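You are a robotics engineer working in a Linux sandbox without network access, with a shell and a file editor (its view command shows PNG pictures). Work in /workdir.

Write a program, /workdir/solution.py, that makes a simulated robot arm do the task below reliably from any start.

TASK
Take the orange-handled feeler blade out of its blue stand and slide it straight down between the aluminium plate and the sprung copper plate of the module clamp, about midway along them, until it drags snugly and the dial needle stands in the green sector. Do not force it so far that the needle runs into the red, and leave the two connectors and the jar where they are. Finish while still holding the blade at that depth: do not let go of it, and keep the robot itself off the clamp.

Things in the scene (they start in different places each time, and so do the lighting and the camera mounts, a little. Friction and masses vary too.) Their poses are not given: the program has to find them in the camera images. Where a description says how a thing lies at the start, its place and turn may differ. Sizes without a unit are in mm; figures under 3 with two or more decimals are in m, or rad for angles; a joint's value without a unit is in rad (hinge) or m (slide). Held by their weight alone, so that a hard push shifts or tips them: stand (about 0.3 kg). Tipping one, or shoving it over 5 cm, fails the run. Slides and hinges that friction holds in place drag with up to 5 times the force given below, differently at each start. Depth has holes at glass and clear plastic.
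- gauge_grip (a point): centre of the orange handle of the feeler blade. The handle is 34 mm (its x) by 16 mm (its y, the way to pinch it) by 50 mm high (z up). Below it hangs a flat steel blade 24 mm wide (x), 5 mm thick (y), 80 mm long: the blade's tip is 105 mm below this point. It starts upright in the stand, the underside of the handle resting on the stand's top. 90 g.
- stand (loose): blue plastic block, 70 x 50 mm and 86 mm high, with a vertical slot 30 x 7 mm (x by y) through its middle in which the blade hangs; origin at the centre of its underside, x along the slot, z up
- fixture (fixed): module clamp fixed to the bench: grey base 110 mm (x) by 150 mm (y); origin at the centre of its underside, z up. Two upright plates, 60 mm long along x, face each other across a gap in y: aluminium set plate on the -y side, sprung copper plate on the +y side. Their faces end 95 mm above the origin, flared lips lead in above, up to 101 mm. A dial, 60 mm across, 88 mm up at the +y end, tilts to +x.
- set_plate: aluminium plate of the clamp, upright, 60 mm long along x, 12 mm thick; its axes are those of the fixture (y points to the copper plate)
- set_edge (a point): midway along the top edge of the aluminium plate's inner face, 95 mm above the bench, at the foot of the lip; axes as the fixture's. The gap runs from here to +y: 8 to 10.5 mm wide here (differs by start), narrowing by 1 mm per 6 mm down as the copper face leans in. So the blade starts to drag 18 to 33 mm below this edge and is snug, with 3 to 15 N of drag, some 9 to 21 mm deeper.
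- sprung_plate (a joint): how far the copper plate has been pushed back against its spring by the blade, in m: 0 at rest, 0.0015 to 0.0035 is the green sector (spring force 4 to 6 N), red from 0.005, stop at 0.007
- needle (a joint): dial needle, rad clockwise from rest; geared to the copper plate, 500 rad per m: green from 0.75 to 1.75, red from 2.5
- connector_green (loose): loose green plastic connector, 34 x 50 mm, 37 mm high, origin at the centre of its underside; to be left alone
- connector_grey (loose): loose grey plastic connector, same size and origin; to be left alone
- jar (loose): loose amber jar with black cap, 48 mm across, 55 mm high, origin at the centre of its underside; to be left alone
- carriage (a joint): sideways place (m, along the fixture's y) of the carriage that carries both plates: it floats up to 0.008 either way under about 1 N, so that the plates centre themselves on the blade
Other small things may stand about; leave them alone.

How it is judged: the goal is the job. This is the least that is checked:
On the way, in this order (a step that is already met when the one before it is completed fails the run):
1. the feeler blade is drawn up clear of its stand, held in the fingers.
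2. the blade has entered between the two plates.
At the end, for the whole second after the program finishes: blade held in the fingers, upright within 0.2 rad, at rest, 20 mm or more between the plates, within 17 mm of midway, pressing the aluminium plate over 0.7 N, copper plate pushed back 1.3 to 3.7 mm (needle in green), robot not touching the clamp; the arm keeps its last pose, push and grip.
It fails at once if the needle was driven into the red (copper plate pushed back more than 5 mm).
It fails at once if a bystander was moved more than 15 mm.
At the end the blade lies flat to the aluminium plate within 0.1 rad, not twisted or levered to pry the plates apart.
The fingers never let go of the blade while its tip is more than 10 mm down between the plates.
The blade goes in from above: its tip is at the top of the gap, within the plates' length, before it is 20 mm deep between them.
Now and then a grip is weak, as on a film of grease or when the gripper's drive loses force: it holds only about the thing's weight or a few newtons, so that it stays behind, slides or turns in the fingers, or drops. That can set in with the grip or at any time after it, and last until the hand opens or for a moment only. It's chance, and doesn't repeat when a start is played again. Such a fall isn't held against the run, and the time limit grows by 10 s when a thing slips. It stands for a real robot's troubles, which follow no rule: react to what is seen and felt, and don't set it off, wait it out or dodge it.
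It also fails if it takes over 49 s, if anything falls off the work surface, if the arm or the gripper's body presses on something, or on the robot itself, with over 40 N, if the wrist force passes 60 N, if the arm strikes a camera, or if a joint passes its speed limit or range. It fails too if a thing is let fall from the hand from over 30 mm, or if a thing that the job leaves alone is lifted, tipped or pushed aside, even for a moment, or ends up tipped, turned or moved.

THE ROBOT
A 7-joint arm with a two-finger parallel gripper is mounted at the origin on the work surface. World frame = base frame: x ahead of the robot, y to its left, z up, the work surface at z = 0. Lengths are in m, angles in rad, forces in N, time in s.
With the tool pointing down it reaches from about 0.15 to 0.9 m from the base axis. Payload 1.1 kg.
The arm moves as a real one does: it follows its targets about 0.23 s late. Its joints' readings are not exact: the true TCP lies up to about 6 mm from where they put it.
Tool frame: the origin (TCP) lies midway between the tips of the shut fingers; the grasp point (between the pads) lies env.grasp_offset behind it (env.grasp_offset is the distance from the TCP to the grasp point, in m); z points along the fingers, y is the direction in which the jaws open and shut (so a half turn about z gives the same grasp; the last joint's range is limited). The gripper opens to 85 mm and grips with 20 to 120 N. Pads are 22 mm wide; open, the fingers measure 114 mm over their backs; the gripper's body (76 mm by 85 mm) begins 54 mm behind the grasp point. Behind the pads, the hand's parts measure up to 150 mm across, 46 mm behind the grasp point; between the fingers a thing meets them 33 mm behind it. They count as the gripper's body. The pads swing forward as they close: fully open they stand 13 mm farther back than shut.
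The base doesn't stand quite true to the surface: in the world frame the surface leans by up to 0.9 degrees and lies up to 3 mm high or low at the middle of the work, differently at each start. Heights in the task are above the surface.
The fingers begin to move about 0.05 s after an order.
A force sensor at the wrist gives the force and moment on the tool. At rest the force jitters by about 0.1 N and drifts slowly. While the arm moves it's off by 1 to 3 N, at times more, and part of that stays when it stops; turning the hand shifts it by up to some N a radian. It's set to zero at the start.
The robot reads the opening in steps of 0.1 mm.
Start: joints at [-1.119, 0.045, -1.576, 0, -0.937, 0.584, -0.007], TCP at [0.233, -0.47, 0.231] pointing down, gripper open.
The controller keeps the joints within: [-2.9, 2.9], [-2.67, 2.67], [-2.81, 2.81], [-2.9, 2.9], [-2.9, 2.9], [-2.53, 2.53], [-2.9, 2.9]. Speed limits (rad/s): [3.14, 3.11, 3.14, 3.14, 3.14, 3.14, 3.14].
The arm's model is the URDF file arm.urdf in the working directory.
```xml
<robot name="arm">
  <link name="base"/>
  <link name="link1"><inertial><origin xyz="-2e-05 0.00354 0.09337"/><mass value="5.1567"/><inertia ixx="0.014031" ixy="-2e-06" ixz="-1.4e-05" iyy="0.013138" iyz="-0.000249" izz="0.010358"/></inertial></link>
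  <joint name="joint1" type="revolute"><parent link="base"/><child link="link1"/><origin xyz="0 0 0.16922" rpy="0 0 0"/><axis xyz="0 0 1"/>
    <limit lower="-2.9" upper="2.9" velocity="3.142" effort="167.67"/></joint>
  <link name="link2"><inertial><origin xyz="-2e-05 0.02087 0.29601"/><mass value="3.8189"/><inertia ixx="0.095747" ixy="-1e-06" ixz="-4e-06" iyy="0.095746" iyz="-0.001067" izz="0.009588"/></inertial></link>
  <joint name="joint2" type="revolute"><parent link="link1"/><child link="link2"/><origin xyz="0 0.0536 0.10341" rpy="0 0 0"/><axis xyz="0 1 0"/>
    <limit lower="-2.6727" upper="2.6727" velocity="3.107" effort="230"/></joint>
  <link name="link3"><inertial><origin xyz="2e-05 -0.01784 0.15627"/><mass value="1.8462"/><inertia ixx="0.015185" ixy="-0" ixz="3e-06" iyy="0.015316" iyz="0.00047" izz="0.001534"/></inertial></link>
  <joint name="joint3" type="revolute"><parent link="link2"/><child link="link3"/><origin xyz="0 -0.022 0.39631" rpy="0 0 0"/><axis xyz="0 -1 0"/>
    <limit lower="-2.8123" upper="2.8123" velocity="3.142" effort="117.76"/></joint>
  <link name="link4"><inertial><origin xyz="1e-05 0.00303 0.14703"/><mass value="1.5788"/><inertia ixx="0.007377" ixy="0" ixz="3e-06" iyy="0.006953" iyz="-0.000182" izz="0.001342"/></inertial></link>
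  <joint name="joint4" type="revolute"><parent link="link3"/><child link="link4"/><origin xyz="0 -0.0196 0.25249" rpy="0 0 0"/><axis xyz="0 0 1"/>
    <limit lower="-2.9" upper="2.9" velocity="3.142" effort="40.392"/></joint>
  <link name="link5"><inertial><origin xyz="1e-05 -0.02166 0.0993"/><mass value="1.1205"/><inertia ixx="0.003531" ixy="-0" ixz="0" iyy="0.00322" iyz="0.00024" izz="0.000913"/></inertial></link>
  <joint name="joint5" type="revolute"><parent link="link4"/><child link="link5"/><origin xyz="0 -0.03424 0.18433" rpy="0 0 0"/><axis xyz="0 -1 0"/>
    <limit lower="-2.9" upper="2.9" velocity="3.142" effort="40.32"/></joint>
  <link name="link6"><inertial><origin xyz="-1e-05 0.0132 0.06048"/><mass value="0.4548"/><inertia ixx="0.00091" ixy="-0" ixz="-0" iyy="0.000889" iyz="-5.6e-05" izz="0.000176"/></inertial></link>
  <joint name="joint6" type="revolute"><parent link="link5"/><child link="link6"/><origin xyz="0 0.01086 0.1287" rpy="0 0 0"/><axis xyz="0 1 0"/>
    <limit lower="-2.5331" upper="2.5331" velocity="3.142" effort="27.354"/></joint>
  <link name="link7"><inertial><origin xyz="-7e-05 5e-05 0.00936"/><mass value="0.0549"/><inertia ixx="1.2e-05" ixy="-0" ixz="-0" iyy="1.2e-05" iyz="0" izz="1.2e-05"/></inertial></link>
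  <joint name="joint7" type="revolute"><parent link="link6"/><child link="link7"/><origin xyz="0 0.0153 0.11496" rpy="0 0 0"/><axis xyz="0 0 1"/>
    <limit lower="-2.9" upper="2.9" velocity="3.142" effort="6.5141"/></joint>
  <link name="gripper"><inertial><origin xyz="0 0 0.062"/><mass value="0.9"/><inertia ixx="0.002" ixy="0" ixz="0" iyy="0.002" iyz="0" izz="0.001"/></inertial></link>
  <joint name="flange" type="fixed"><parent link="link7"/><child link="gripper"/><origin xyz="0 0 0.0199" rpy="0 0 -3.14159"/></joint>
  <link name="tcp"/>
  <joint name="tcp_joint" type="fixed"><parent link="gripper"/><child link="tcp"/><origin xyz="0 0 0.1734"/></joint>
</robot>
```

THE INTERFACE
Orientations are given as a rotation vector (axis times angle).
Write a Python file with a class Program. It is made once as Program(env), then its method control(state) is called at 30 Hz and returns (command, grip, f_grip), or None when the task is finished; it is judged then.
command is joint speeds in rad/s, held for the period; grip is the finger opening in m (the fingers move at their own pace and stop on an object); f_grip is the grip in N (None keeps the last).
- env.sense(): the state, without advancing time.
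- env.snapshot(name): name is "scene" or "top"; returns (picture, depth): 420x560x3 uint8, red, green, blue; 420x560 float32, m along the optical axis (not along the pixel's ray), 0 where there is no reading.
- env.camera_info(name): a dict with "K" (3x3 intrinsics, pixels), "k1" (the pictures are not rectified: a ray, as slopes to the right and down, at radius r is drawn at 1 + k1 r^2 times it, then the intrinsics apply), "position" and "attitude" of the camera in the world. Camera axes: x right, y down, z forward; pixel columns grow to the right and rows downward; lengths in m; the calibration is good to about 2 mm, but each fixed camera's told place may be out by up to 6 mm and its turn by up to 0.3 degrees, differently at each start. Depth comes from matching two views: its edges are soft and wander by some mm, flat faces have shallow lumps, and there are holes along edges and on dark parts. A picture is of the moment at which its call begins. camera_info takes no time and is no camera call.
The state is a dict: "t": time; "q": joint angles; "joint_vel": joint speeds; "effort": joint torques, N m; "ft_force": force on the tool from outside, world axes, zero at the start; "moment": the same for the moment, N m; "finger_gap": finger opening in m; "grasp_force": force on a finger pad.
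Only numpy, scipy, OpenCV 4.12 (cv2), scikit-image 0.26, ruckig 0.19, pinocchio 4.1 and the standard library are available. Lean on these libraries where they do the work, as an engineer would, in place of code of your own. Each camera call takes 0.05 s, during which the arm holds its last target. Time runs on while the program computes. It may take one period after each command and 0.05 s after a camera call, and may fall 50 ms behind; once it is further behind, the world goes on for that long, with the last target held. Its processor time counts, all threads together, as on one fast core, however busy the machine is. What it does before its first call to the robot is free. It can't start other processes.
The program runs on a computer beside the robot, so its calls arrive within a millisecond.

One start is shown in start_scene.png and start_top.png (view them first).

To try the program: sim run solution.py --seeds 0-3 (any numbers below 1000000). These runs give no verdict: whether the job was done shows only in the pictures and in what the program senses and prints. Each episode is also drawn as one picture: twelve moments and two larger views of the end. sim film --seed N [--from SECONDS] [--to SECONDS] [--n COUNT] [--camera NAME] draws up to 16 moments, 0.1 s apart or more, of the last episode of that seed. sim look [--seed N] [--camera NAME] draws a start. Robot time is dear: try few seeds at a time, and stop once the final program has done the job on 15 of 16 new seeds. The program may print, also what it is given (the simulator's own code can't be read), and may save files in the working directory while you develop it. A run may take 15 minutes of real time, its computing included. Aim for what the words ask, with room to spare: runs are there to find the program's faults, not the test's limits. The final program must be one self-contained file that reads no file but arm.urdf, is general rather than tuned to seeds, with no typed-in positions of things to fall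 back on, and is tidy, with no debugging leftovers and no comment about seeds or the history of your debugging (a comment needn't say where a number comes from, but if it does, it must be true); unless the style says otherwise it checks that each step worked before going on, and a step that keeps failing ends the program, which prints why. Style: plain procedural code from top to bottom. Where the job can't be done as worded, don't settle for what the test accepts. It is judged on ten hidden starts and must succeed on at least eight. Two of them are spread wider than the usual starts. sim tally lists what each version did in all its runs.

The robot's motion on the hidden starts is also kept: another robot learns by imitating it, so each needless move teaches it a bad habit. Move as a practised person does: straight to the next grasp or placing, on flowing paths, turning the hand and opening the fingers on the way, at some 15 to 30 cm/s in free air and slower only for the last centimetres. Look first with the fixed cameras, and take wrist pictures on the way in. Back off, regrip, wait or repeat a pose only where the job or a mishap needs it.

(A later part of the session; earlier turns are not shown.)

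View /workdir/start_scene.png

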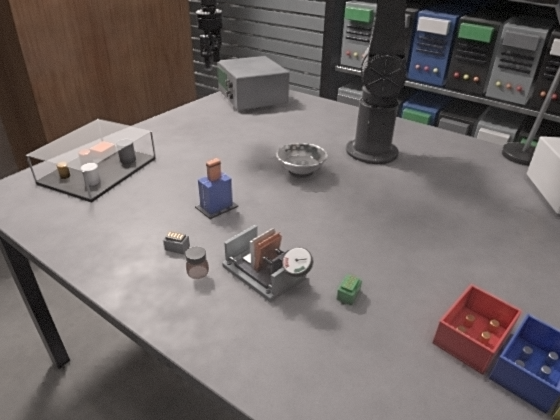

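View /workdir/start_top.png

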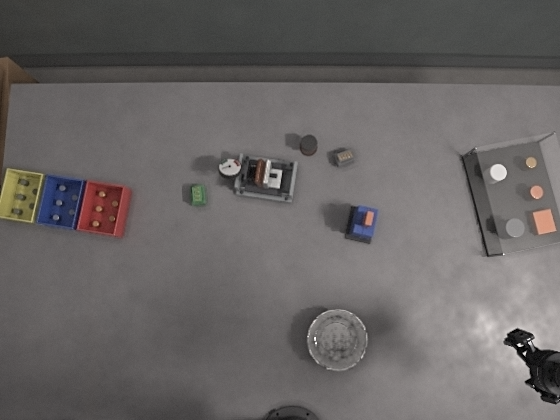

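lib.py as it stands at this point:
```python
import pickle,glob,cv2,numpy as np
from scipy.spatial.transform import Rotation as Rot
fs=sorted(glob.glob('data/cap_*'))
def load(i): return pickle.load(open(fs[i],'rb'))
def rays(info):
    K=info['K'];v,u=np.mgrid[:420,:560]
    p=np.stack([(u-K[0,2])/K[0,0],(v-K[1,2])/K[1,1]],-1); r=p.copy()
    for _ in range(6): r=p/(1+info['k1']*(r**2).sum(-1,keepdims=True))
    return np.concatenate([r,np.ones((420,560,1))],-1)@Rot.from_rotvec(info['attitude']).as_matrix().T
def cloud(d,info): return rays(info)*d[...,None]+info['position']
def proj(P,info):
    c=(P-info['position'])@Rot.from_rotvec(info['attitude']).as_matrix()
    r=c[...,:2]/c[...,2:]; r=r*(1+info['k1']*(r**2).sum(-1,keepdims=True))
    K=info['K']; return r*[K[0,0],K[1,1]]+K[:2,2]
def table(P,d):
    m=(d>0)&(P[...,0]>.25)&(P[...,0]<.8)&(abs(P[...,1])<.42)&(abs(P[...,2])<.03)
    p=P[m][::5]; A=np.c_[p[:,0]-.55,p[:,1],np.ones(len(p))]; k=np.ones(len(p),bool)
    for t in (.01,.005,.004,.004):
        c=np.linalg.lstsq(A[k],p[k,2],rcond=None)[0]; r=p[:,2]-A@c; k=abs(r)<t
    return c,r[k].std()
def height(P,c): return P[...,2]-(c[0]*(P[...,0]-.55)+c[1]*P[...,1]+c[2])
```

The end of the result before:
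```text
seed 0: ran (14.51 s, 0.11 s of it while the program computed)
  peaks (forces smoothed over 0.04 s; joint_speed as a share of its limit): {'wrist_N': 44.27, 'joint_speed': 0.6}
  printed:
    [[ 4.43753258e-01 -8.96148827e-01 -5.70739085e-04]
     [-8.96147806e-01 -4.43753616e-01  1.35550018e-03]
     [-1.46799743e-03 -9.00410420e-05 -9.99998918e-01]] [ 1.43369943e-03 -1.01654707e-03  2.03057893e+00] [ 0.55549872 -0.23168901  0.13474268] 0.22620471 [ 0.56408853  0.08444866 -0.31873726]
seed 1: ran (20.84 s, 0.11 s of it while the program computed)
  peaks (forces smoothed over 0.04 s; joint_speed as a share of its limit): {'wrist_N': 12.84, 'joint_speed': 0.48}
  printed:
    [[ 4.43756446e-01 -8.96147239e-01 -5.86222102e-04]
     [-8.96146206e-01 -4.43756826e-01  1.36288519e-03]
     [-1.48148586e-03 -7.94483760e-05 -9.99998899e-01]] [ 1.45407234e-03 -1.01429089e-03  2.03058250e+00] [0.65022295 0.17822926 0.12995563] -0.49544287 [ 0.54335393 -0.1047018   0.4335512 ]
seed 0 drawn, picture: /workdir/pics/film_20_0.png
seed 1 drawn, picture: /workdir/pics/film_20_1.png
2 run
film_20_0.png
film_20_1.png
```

View /workdir/pics/film_20_0.png

```bash
cd /workdir; cat > v5.py <<'E'
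from lib import *
import sys
np.set_printoptions(precision=2,suppress=True,linewidth=200)
rows=[]
for i in (0,1):
    d=pickle.load(open('data/trial_%d.pkl'%i,'rb'))
    for l in d['log'][::5]:
        if l['t']>4: print('%.2f'%l['t'],l['p']*1000,(l['pc']-l['p'])*1000,l['ft_force'],l['moment']*10,'%.1f %.1f'%(l['finger_gap']*1000,l['grasp_force']))
    for ks,c in ((['above','around','shut','lifted'],np.r_[d['est'][0][:2],.15]),(list(d['snaps'])[5:],np.r_[d['est'][2][:2],.15])):
        u,v=proj(c,d['info']['scene']).astype(int)
        ks=(ks+[ks[-1]]*4)[:4] if len(ks)<5 else ks[:1]+ks[-3:]
        rows.append(np.hstack([cv2.resize(d['snaps'][k]['scene'][0][v-70:v+50,u-55:u+65,::-1],None,fx=4,fy=4,interpolation=cv2.INTER_CUBIC) for k in ks]))
cv2.imwrite('t.png',np.vstack(rows))
E
python3 v5.py
```

View /workdir/t.png

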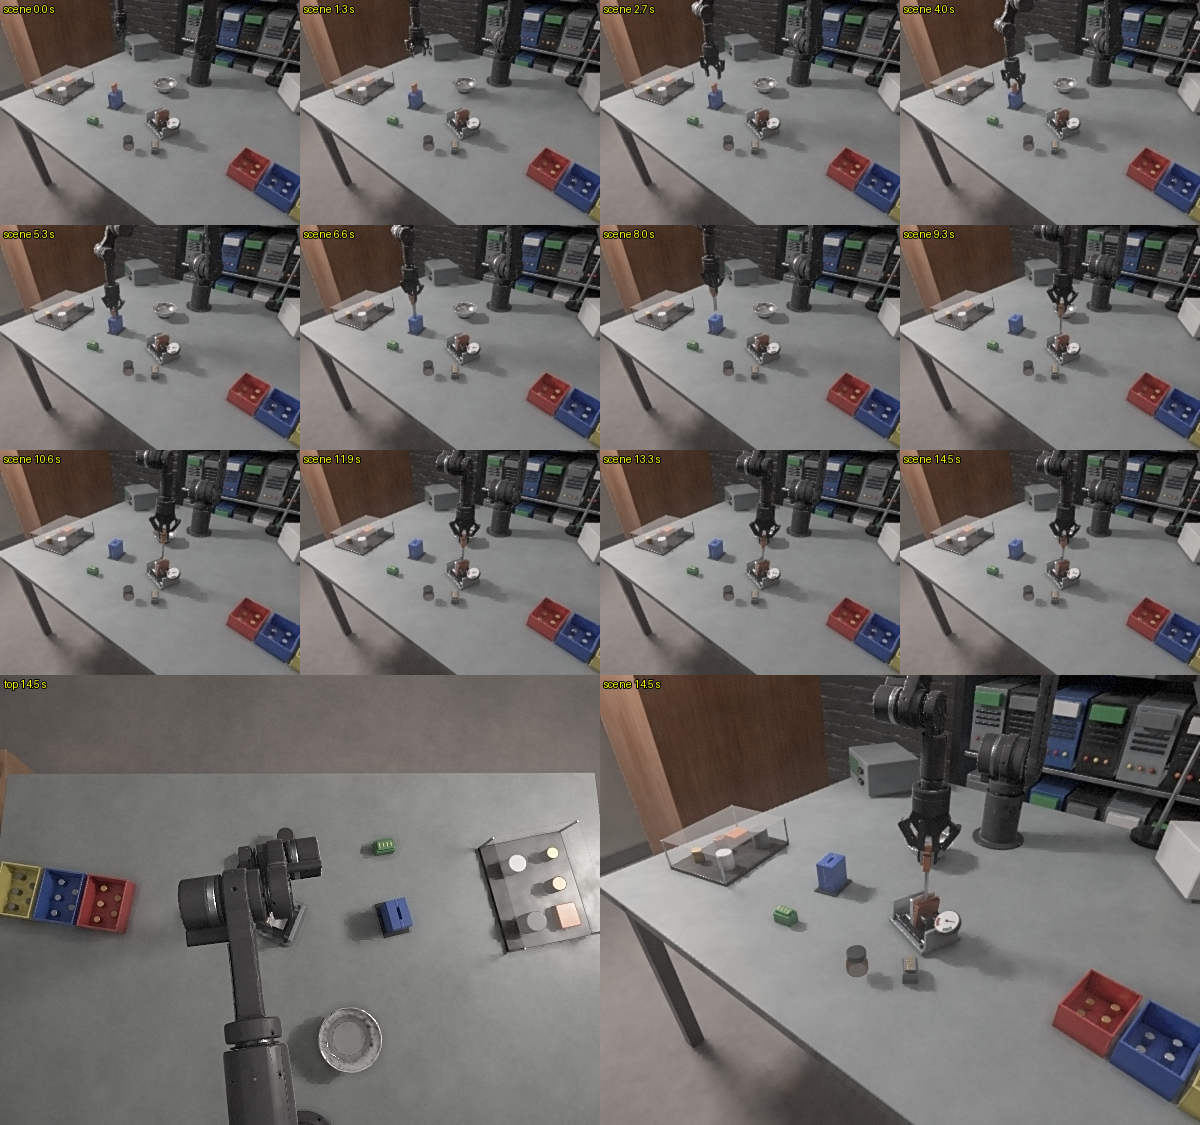

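```text
4.14 [ 556.21 -231.96   95.46] [-0.71  0.27 -1.19] [ 0.64 -2.18 -0.18] [-0.72 -0.33  0.04] 60.0 0.0
4.41 [ 556.08 -231.91   95.08] [-0.59  0.22 -0.81] [ 0.96 -1.67 -0.09] [-0.59 -0.28  0.2 ] 60.0 0.0
4.58 [ 556.04 -231.89   95.01] [-0.55  0.2  -0.74] [ 0.86 -1.83 -0.33] [-0.64 -0.12  0.21] 39.3 0.0
4.74 [ 556.29 -232.06   95.14] [-0.79  0.37 -0.87] [-0.14 -2.96  1.89] [-3.06  0.62  0.44] 15.3 60.6
4.91 [ 556.39 -232.08   95.07] [-0.89  0.39 -0.8 ] [ 0.48 -2.54  3.06] [-1.42  1.21  0.28] 15.3 60.9
5.08 [ 556.38 -232.08   95.07] [-0.88  0.39 -0.8 ] [ 0.33 -2.58  3.22] [-1.45  1.32  0.02] 15.3 60.9
5.24 [ 556.38 -232.08   95.07] [-0.89  0.4  -0.8 ] [ 0.15 -2.5   3.28] [-1.43  1.25  0.22] 15.3 60.9
5.41 [ 556.39 -232.08   95.07] [-0.89  0.39 -0.8 ] [ 0.21 -2.39  3.3 ] [-1.37  1.26  0.07] 15.3 60.9
5.58 [ 556.38 -232.08   95.07] [-0.88  0.39 -0.77] [ 0.33 -2.46  2.98] [-1.34  1.36  0.15] 15.3 60.9
5.84 [ 556.39 -232.08   95.07] [-0.89  0.39  5.81] [ 0.47 -2.64  3.31] [-1.34  1.31  0.22] 15.3 60.9
6.01 [ 556.11 -231.96   95.22] [-0.61  0.27 27.98] [ 2.02 -2.52 -1.82] [-2.43 -1.96  0.11] 15.3 60.2
6.17 [ 553.81 -230.96  109.58] [ 1.69 -0.73 38.63] [ 0.21 -2.19  0.02] [-0.5  -0.49  0.13] 15.3 60.2
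6.34 [ 555.95 -231.84  136.24] [-0.45  0.15 36.97] [ 0.17 -1.92 -0.7 ] [ 0.94 -0.12  0.03] 15.3 60.3
6.51 [ 556.36 -231.96  161.72] [-0.86  0.27 36.46] [-1.21 -2.58 -1.62] [-0.22 -0.28  0.05] 15.3 60.3
6.67 [ 556.44 -232.    186.65] [-0.95  0.31 29.95] [ 1.14 -2.15 -0.51] [-0.51 -0.22  0.15] 15.3 60.3
6.84 [ 556.69 -232.11  207.77] [-1.19  0.42 11.5 ] [ 1.45 -2.36 -0.19] [-0.32 -0.39  0.13] 15.3 60.3
7.01 [ 556.27 -231.92  216.8 ] [-0.77  0.23  2.47] [ 0.71 -2.23 -0.71] [-0.5  -0.27  0.19] 15.3 60.3
7.17 [ 555.73 -231.7   218.65] [-0.23  0.01  0.62] [ 0.61 -1.56 -1.03] [-0.59 -0.22  0.15] 15.3 60.3
7.34 [ 555.74 -231.7   219.38] [-0.24  0.01 -0.11] [ 1.22 -2.12 -1.25] [-0.6  -0.32  0.06] 15.3 60.3
7.61 [ 555.85 -231.75  219.87] [-0.18  0.31 -0.68] [ 1.22 -1.87 -1.31] [-0.62 -0.5   0.19] 15.3 60.3
7.78 [ 555.91 -231.68  219.92] [ 0.63 10.25 -1.02] [ 1.14 -1.78 -1.31] [-0.75 -0.47  0.22] 15.3 60.3
7.94 [ 557.65 -226.23  221.91] [-0.26 35.79 -3.29] [ 0.61 -2.37 -0.23] [-1.18 -0.33  0.17] 15.3 60.3
8.11 [ 558.69 -204.61  222.62] [-0.45 55.52 -4.29] [ 0.67 -2.95 -0.08] [-1.15 -0.38  0.  ] 15.3 60.2
8.28 [ 559.9  -169.1   222.44] [-0.8  61.68 -4.39] [ 1.36 -2.34 -1.03] [-0.84 -0.23  0.11] 15.3 60.3
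8.44 [ 561.05 -128.77  222.3 ] [-1.1  63.02 -4.54] [-0.34 -3.2  -0.99] [-0.81 -0.31  0.16] 15.3 60.3
8.61 [562.03 -87.34 222.04] [-1.22 63.25 -4.57] [ 0.71 -3.96 -2.75] [-0.61 -0.32  0.04] 15.3 60.3
8.78 [562.94 -45.67 221.75] [-1.27 63.25 -4.56] [ 3.73 -2.38 -1.06] [-0.6  -0.39  0.11] 15.3 60.2
8.94 [563.77  -3.97 221.5 ] [-1.25 61.14 -4.59] [-0.88 -3.11 -1.52] [-0.69 -0.22 -0.08] 15.3 60.2
9.11 [562.63  36.22 221.44] [ 0.75 44.11 -4.82] [-0.17 -2.07 -0.81] [-0.29 -0.49  0.12] 15.3 60.2
9.28 [561.99  66.09 220.62] [ 2.1  18.36 -4.26] [ 0.98 -1.2  -0.2 ] [-0.05 -0.19  0.06] 15.3 60.2
9.44 [563.68  79.22 218.67] [ 0.4   5.23 -2.31] [ 0.52 -1.18 -0.19] [-0.24 -0.24 -0.04] 15.3 60.2
9.61 [564.35  82.51 217.45] [-0.27  1.94 -1.09] [ 1.45 -2.15 -0.61] [-0.58 -0.22  0.02] 15.3 60.2
9.78 [564.48  83.46 217.19] [-0.39  0.99 -0.83] [ 0.83 -2.26 -0.9 ] [-0.68 -0.36 -0.05] 15.3 60.2
9.94 [564.52  83.93 217.12] [-0.43  0.52 -0.79] [ 1.05 -2.08 -0.94] [-0.65 -0.18  0.08] 15.3 60.2
10.21 [564.56  84.23 217.06] [-0.47  0.22 -2.87] [ 0.91 -2.08 -0.86] [-0.77 -0.43  0.19] 15.3 60.2
10.38 [564.88  84.32 216.73] [-0.8   0.13 -5.05] [ 1.06 -2.25 -0.62] [-0.66 -0.28  0.09] 15.3 60.2
10.54 [565.7   84.45 215.84] [-1.61 -0.   -6.66] [ 1.49 -2.07 -0.45] [-0.55 -0.43  0.17] 15.3 60.2
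10.71 [565.07  84.37 212.19] [-0.98  0.08 -5.51] [ 1.19 -2.18 -0.45] [-0.54 -0.4   0.12] 15.3 60.2
10.88 [564.67  84.31 208.96] [-0.58  0.14 -4.78] [ 0.76 -1.85 -0.67] [-0.57 -0.36  0.09] 15.3 60.2
11.04 [564.59  84.3  206.26] [-0.5   0.15 -4.58] [ 1.2  -1.9  -0.95] [-0.65 -0.26  0.05] 15.3 60.2
11.21 [564.56  84.29 203.68] [-0.47  0.16 -4.5 ] [ 0.65 -1.36 -1.56] [-0.58 -0.28  0.03] 15.3 60.2
11.38 [564.55  84.29 201.15] [-0.47  0.16 -4.46] [ 0.62 -2.2  -1.24] [-0.5  -0.24  0.1 ] 15.3 60.2
11.54 [564.56  84.29 198.63] [-0.47  0.16 -4.45] [ 1.02 -1.95 -1.48] [-0.44 -0.36  0.2 ] 15.3 60.2
11.71 [564.56  84.3  196.13] [-0.47  0.15 -4.44] [ 1.02 -1.84 -0.67] [-0.53 -0.25  0.  ] 15.3 60.2
11.88 [564.57  84.29 193.62] [-0.48  0.16 -4.44] [ 0.9  -2.15 -1.28] [-0.47 -0.66 -0.05] 15.3 60.2
12.04 [564.79  84.32 192.31] [-0.7   0.13 -5.63] [-0.55 -1.97  8.61] [-0.65  4.27  0.16] 15.3 61.6
12.21 [565.04  84.36 191.93] [-0.95  0.09 -7.74] [-3.01 -2.27 19.12] [-1.22 10.22  0.15] 15.3 63.2
12.38 [565.33  84.51 191.61] [-1.24 -0.06 -9.9 ] [-5.43 -1.69 29.06] [-0.83 16.19  0.14] 15.3 64.7
12.54 [565.76  85.09 191.34] [-1.67 -0.64 -9.98] [-7.17 -1.   38.57] [ 1.88 21.3   0.38] 15.3 66.0
12.71 [565.98  85.5  191.21] [-1.89 -1.05 -9.85] [-8.01 -0.78 41.99] [ 3.08 23.5   0.23] 15.3 66.4
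12.88 [566.04  85.61 191.18] [-1.96 -1.16 -9.82] [-8.36 -0.41 42.86] [ 3.43 24.22  0.47] 15.3 66.6
13.04 [566.06  85.64 191.17] [-1.97 -1.19 -9.81] [-8.28 -0.54 43.27] [ 3.38 24.15  0.29] 15.3 66.6
4.14 [650.64 178.3  161.35] [-0.41 -0.08 -7.09] [-1.33  0.9  -0.21] [ 0.11  0.01 -0.27] 60.0 0.0
4.31 [651.55 178.61 159.75] [ -1.33  -0.38 -21.68] [-0.94  0.31  0.2 ] [-0.01  0.2  -0.17] 60.0 0.0
4.47 [652.1  178.77 147.56] [ -1.87  -0.54 -26.15] [-1.26  0.28  0.49] [-0.02  0.08 -0.13] 60.0 0.0
4.64 [650.91 178.45 130.19] [ -0.68  -0.22 -25.45] [-0.23 -0.04  0.44] [0.03 0.14 0.01] 60.0 0.0
4.81 [650.8  178.42 113.58] [ -0.58  -0.19 -21.68] [-1.16  0.5   0.54] [ 0.1   0.15 -0.09] 60.0 0.0
4.97 [650.43 178.31  99.15] [-0.2  -0.09 -8.56] [-1.5  -0.27  0.19] [-0.01 -0.08  0.06] 60.0 0.0
5.14 [650.55 178.35  93.26] [-0.33 -0.12 -2.66] [-0.91  0.33  0.48] [-0.06  0.19 -0.2 ] 60.0 0.0
5.31 [650.96 178.46  92.24] [-0.73 -0.23 -1.64] [-1.34  0.77  0.43] [-0.    0.1  -0.18] 60.0 0.0
5.47 [650.92 178.44  91.79] [-0.69 -0.21 -1.19] [-1.41  0.6   0.38] [ 0.02  0.19 -0.33] 60.0 0.0
5.74 [650.8  178.42  91.45] [-0.57 -0.19 -0.85] [-1.46  0.66  0.31] [-0.    0.31 -0.15] 58.5 0.0
5.91 [651.19 178.48  91.63] [-0.97 -0.25 -1.04] [-4.46  1.83 10.29] [ 2.37  5.22 -0.16] 34.7 51.6
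6.08 [651.27 178.49  91.7 ] [-1.05 -0.26 -1.11] [-2.68 -0.12 13.22] [-0.76  2.13 -0.18] 34.3 58.3
6.24 [651.27 178.49  91.7 ] [-1.05 -0.27 -1.1 ] [-2.55 -0.21 13.12] [-0.72  2.05 -0.29] 34.3 58.3
6.41 [651.27 178.49  91.7 ] [-1.05 -0.27 -1.11] [-2.73 -0.24 13.13] [-0.64  2.05 -0.23] 34.3 58.3
6.58 [651.27 178.5   91.69] [-1.04 -0.27 -1.1 ] [-2.86  0.   13.3 ] [-0.58  2.33 -0.22] 34.3 58.3
6.74 [651.27 178.49  91.7 ] [-1.05 -0.26 -1.1 ] [-2.62 -0.09 13.16] [-0.68  2.14 -0.17] 34.3 58.3
7.01 [651.26 178.5   91.69] [-1.04 -0.27 -0.85] [-2.57 -0.3  13.14] [-0.59  2.1  -0.04] 34.3 58.3
7.17 [651.27 178.5   91.7 ] [-1.05 -0.27  9.07] [-2.5  -0.02 13.09] [-0.6   2.1  -0.13] 34.3 58.3
7.34 [650.59 178.31  92.28] [-0.37 -0.08 32.25] [-0.86  0.35 -1.64] [-0.23 -1.77 -0.18] 34.2 59.7
7.51 [648.85 177.86 109.55] [ 1.38  0.37 39.99] [-1.63 -0.93 -0.65] [ 0.04  0.18 -0.28] 34.2 59.7
7.67 [651.04 178.44 137.43] [-0.81 -0.21 37.1 ] [-0.87 -1.26 -1.01] [ 0.14  0.07 -0.09] 34.2 59.7
7.84 [651.13 178.47 163.05] [-0.91 -0.24 36.23] [-2.27  1.71 -0.31] [ 0.08 -0.11 -0.19] 34.2 59.7
8.01 [651.11 178.46 187.76] [-0.88 -0.23 26.6 ] [-2.15  1.15 -0.13] [ 0.11  0.15 -0.11] 34.2 59.7
8.18 [651.39 178.54 207.02] [-1.17 -0.31  8.57] [-1.19  0.31 -0.26] [-0.02  0.04 -0.07] 34.2 59.7
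8.34 [650.81 178.39 213.8 ] [-0.58 -0.16  1.79] [-1.08 -0.21 -1.  ] [ 0.11 -0.01 -0.02] 34.2 59.7
8.51 [650.39 178.27 215.15] [-0.16 -0.04  0.45] [-1.39  0.19 -0.96] [ 0.02  0.1  -0.03] 34.2 59.7
8.68 [650.45 178.29 215.83] [-0.23 -0.06 -0.23] [-1.57  0.32 -1.1 ] [-0.1   0.14 -0.15] 34.2 59.7
8.94 [650.56 178.32 216.25] [-1.17 -0.92 -0.93] [-1.71  0.28 -0.86] [ 0.03  0.07 -0.19] 34.2 59.7
9.11 [650.38 178.27 217.35] [-11.29 -14.83  -2.67] [-1.24 -0.19 -1.2 ] [-0.01 -0.13 -0.04] 34.2 59.7
9.28 [644.21 171.09 218.26] [-18.29 -42.18  -4.2 ] [-1.2   1.8  -0.94] [ 0.68 -0.07 -0.14] 34.2 59.7
9.44 [633.14 145.89 217.74] [-20.39 -58.6   -4.31] [-1.67  1.21  0.32] [ 0.3   0.03 -0.09] 34.2 59.7
9.61 [620.96 108.68 217.47] [-21.37 -63.05  -4.68] [-2.08  0.95 -0.81] [ 0.01  0.17 -0.01] 34.2 59.8
9.78 [608.22  67.86 216.95] [-21.8  -63.9   -4.78] [-1.43 -0.65  0.35] [-0.05  0.14 -0.1 ] 34.2 59.8
9.94 [595.27  26.28 216.3 ] [-22.01 -63.99  -4.77] [-0.83 -0.02 -2.06] [ 0.06 -0.05 -0.21] 34.2 59.8
10.11 [582.26 -15.45 215.64] [-22.17 -61.88  -4.74] [-0.18  0.18  0.1 ] [-0.05  0.15 -0.12] 34.2 59.8
10.28 [569.15 -55.78 214.94] [-21.79 -44.77  -4.67] [ 0.09 -2.45  0.19] [-0.16  0.15 -0.17] 34.2 59.8
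10.44 [556.08 -85.82 214.21] [-12.73 -18.88  -4.48] [-0.95 -0.91  0.66] [-0.63  0.25 -0.06] 34.2 59.7
10.61 [547.98 -99.06 213.73] [-4.63 -5.64 -4.01] [ 0.23 -0.43 -1.62] [-0.25  0.22  0.18] 34.2 59.7
10.78 [ 545.45 -102.75  212.26] [-2.1  -1.95 -2.54] [-0.85  0.27 -1.01] [-0.04  0.1   0.1 ] 34.2 59.7
10.94 [ 544.3  -103.92  210.94] [-0.94 -0.78 -1.22] [-0.2   0.38 -0.67] [-0.01  0.1  -0.11] 34.2 59.7
11.11 [ 543.95 -104.47  210.58] [-0.6  -0.23 -0.89] [-0.17  0.35 -0.97] [ 0.04 -0.16  0.1 ] 34.2 59.7
11.38 [ 543.79 -104.78  210.39] [-0.44  0.08 -2.85] [ 0.16  0.14 -0.99] [ 0.09  0.19 -0.  ] 34.2 59.7
11.54 [ 543.46 -104.77  209.42] [-0.11  0.06 -4.37] [-0.53 -0.15 -0.87] [ 0.03 -0.01 -0.1 ] 34.2 59.7
11.71 [ 542.88 -104.66  207.79] [ 0.48 -0.04 -5.24] [-0.37 -0.44 -1.3 ] [-0.04  0.12 -0.08] 34.2 59.7
11.88 [ 543.27 -104.74  206.2 ] [ 0.08  0.04 -6.16] [-0.74 -0.29 -0.83] [-0.18 -0.06 -0.11] 34.2 59.7
12.04 [ 543.64 -104.82  203.31] [-0.29  0.12 -5.77] [ 0.14 -0.3  -0.94] [-0.01  0.24  0.03] 34.2 59.7
12.21 [ 543.65 -104.82  199.86] [-0.3   0.12 -4.82] [-0.42  0.23 -0.56] [-0.13 -0.07 -0.18] 34.2 59.7
12.38 [ 543.72 -104.83  197.06] [-0.37  0.13 -4.52] [-0.67 -0.41 -1.02] [-0.09  0.07 -0.14] 34.2 59.7
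12.54 [ 543.77 -104.85  194.5 ] [-0.41  0.14 -4.45] [-0.86  0.1  -0.36] [-0.03  0.1  -0.08] 34.2 59.7
12.71 [ 543.78 -104.84  191.98] [-0.43  0.14 -4.43] [-0.73 -0.11  0.09] [-0.05  0.12 -0.13] 34.2 59.7
12.88 [ 543.79 -104.85  189.47] [-0.44  0.15 -4.43] [-0.34  0.2  -0.98] [-0.07  0.11 -0.06] 34.2 59.7
13.04 [ 544.34 -104.99  187.26] [-0.99  0.29 -4.71] [-0.23 -1.27  0.75] [-3.49 -1.24 -0.24] 34.2 59.9
13.21 [ 544.75 -105.27  185.04] [-1.4   0.57 -5.  ] [ 0.31 -2.4   2.24] [-6.6  -2.65 -0.37] 34.2 60.0
13.38 [ 544.94 -105.39  182.79] [-1.58  0.69 -5.25] [ 0.58 -2.93  5.88] [-8.99 -2.72 -0.25] 34.2 60.3
13.54 [ 544.41 -105.28  179.77] [-1.05  0.58 -4.69] [ 0.89 -3.3   0.48] [-9.6  -4.13 -0.42] 34.2 60.1
13.71 [ 543.61 -105.12  176.68] [-0.25  0.42 -1.95] [ 0.69 -3.31 -0.06] [-9.45 -3.71 -0.45] 34.2 60.0
13.88 [ 543.64 -105.13  175.68] [-0.29  0.43 -0.95] [ 1.   -3.28  0.12] [-9.45 -3.34 -0.51] 34.2 60.0
14.04 [ 543.68 -105.13  175.51] [-0.33  0.43 -0.79] [ 0.74 -3.13  0.19] [-9.53 -3.09 -0.41] 34.2 60.0
14.21 [ 543.7  -105.14  175.45] [-0.35  0.44 -0.73] [ 0.57 -3.02  0.15] [-9.34 -3.   -0.33] 34.2 60.0
14.47 [ 543.72 -105.14  175.42] [-0.37  0.44 -1.88] [ 0.54 -2.97 -0.14] [-9.38 -3.01 -0.28] 34.2 60.0
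14.64 [ 543.9  -105.18  174.81] [-0.55  0.48 -3.77] [ 0.68 -2.76  0.41] [-9.22 -3.41 -0.45] 34.2 60.0
14.81 [ 543.92 -105.18  172.82] [-0.57  0.48 -4.28] [ 0.96 -3.41  0.01] [-9.72 -3.77 -0.46] 34.2 60.0
14.97 [ 543.8  -105.16  170.4 ] [-0.44  0.46 -4.36] [ 0.76 -3.43  0.56] [-9.67 -3.68 -0.44] 34.2 60.0
15.14 [ 543.77 -105.16  167.93] [-0.42  0.45 -4.39] [ 0.64 -3.94  0.68] [-9.56 -3.55 -0.36] 34.2 60.0
15.31 [ 543.77 -105.15  165.46] [-0.42  0.45 -4.41] [ 0.54 -3.18 -0.3 ] [-9.45 -3.64 -0.49] 34.2 60.0
15.47 [ 543.77 -105.16  162.97] [-0.42  0.45 -4.42] [ 0.84 -3.88  0.54] [-9.66 -3.58 -0.34] 34.2 60.0
15.64 [ 543.79 -105.16  160.5 ] [-0.43  0.45 -4.45] [ 0.23 -3.69  0.24] [-9.5  -3.5  -0.64] 34.2 60.1
15.81 [ 543.84 -105.17  158.06] [-0.49  0.47 -3.34] [ 0.73 -3.03  0.49] [-9.31 -3.51 -0.74] 34.2 60.2
15.97 [ 543.8  -105.15  156.18] [-0.45  0.45 -1.46] [ 0.4  -3.59  0.91] [-9.56 -3.59 -0.65] 34.2 60.2
16.14 [ 543.78 -104.95  155.63] [-0.43  0.25 -0.91] [ 0.1  -3.61  0.91] [-9.73 -3.31 -0.72] 34.2 60.2
16.31 [ 543.8  -104.91  155.5 ] [-0.44  0.21 -0.78] [ 0.09 -3.56  1.13] [-9.85 -3.22 -0.63] 34.2 60.2
16.57 [ 543.81 -104.91  155.44] [-0.45  0.2  -0.96] [ 0.33 -3.6   1.17] [-9.75 -2.97 -0.59] 34.2 60.2
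16.74 [ 543.85 -104.91  155.28] [-0.49  0.21 -3.23] [ 0.17 -3.25  1.38] [-9.56 -2.92 -0.76] 34.2 60.2
16.91 [ 543.97 -104.93  153.72] [-0.61  0.23 -4.17] [ 0.63 -3.58  1.18] [-9.37 -3.38 -0.81] 34.2 60.3
17.07 [ 543.95 -104.93  151.44] [-0.6   0.23 -4.4 ] [ 0.54 -3.6   1.39] [-9.4  -3.64 -0.87] 34.2 60.4
17.24 [ 543.94 -104.93  149.02] [-0.58  0.23 -4.23] [ 0.75 -3.19  1.48] [-9.4  -3.54 -1.05] 34.2 60.4
17.41 [ 543.9  -104.92  146.72] [-0.55  0.22 -2.  ] [ 0.63 -3.54  1.59] [-9.49 -3.74 -0.96] 34.2 60.5
17.57 [ 543.86 -104.92  145.74] [-0.5   0.21 -1.02] [ 0.64 -3.32  1.96] [-9.51 -3.71 -1.15] 34.2 60.5
17.74 [ 543.85 -104.92  145.55] [-0.5   0.21 -0.82] [ 0.81 -3.01  1.97] [-9.6  -3.59 -1.13] 34.2 60.5
17.91 [ 543.85 -104.91  145.48] [-0.5   0.21 -0.76] [ 0.87 -3.19  2.24] [-9.53 -3.72 -1.04] 34.2 60.5
18.18 [ 543.86 -104.91  145.43] [-0.5   0.21 -2.38] [ 0.67 -3.32  2.09] [-9.47 -3.56 -1.05] 34.2 60.5
18.34 [ 543.9  -104.92  144.46] [-0.55  0.22 -3.92] [ 0.98 -3.09  2.55] [-9.5  -3.5  -1.22] 34.2 60.5
18.51 [ 543.91 -104.93  142.36] [-0.55  0.22 -4.32] [ 0.23 -3.28  2.71] [-9.35 -3.39 -1.44] 34.2 60.6
18.68 [ 543.91 -104.92  139.97] [-0.55  0.22 -4.43] [ 0.99 -3.78  2.76] [-9.55 -3.58 -1.39] 34.2 60.7
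18.84 [ 543.91 -104.92  137.54] [-0.55  0.22 -2.81] [ 0.71 -3.13  3.13] [-9.29 -3.56 -1.35] 34.2 60.8
19.01 [ 543.88 -104.78  135.96] [-0.52  0.08 -1.24] [ 0.8  -3.89  3.17] [-9.73 -3.7  -1.28] 34.2 60.8
19.18 [ 543.88 -104.78  135.6 ] [-0.53  0.08 -0.87] [ 0.7  -3.89  3.17] [-9.51 -3.44 -1.24] 34.2 60.8
19.34 [ 543.88 -104.78  135.5 ] [-0.53  0.08 -0.77] [ 0.76 -3.76  2.95] [-9.48 -3.4  -1.29] 34.2 60.8
```

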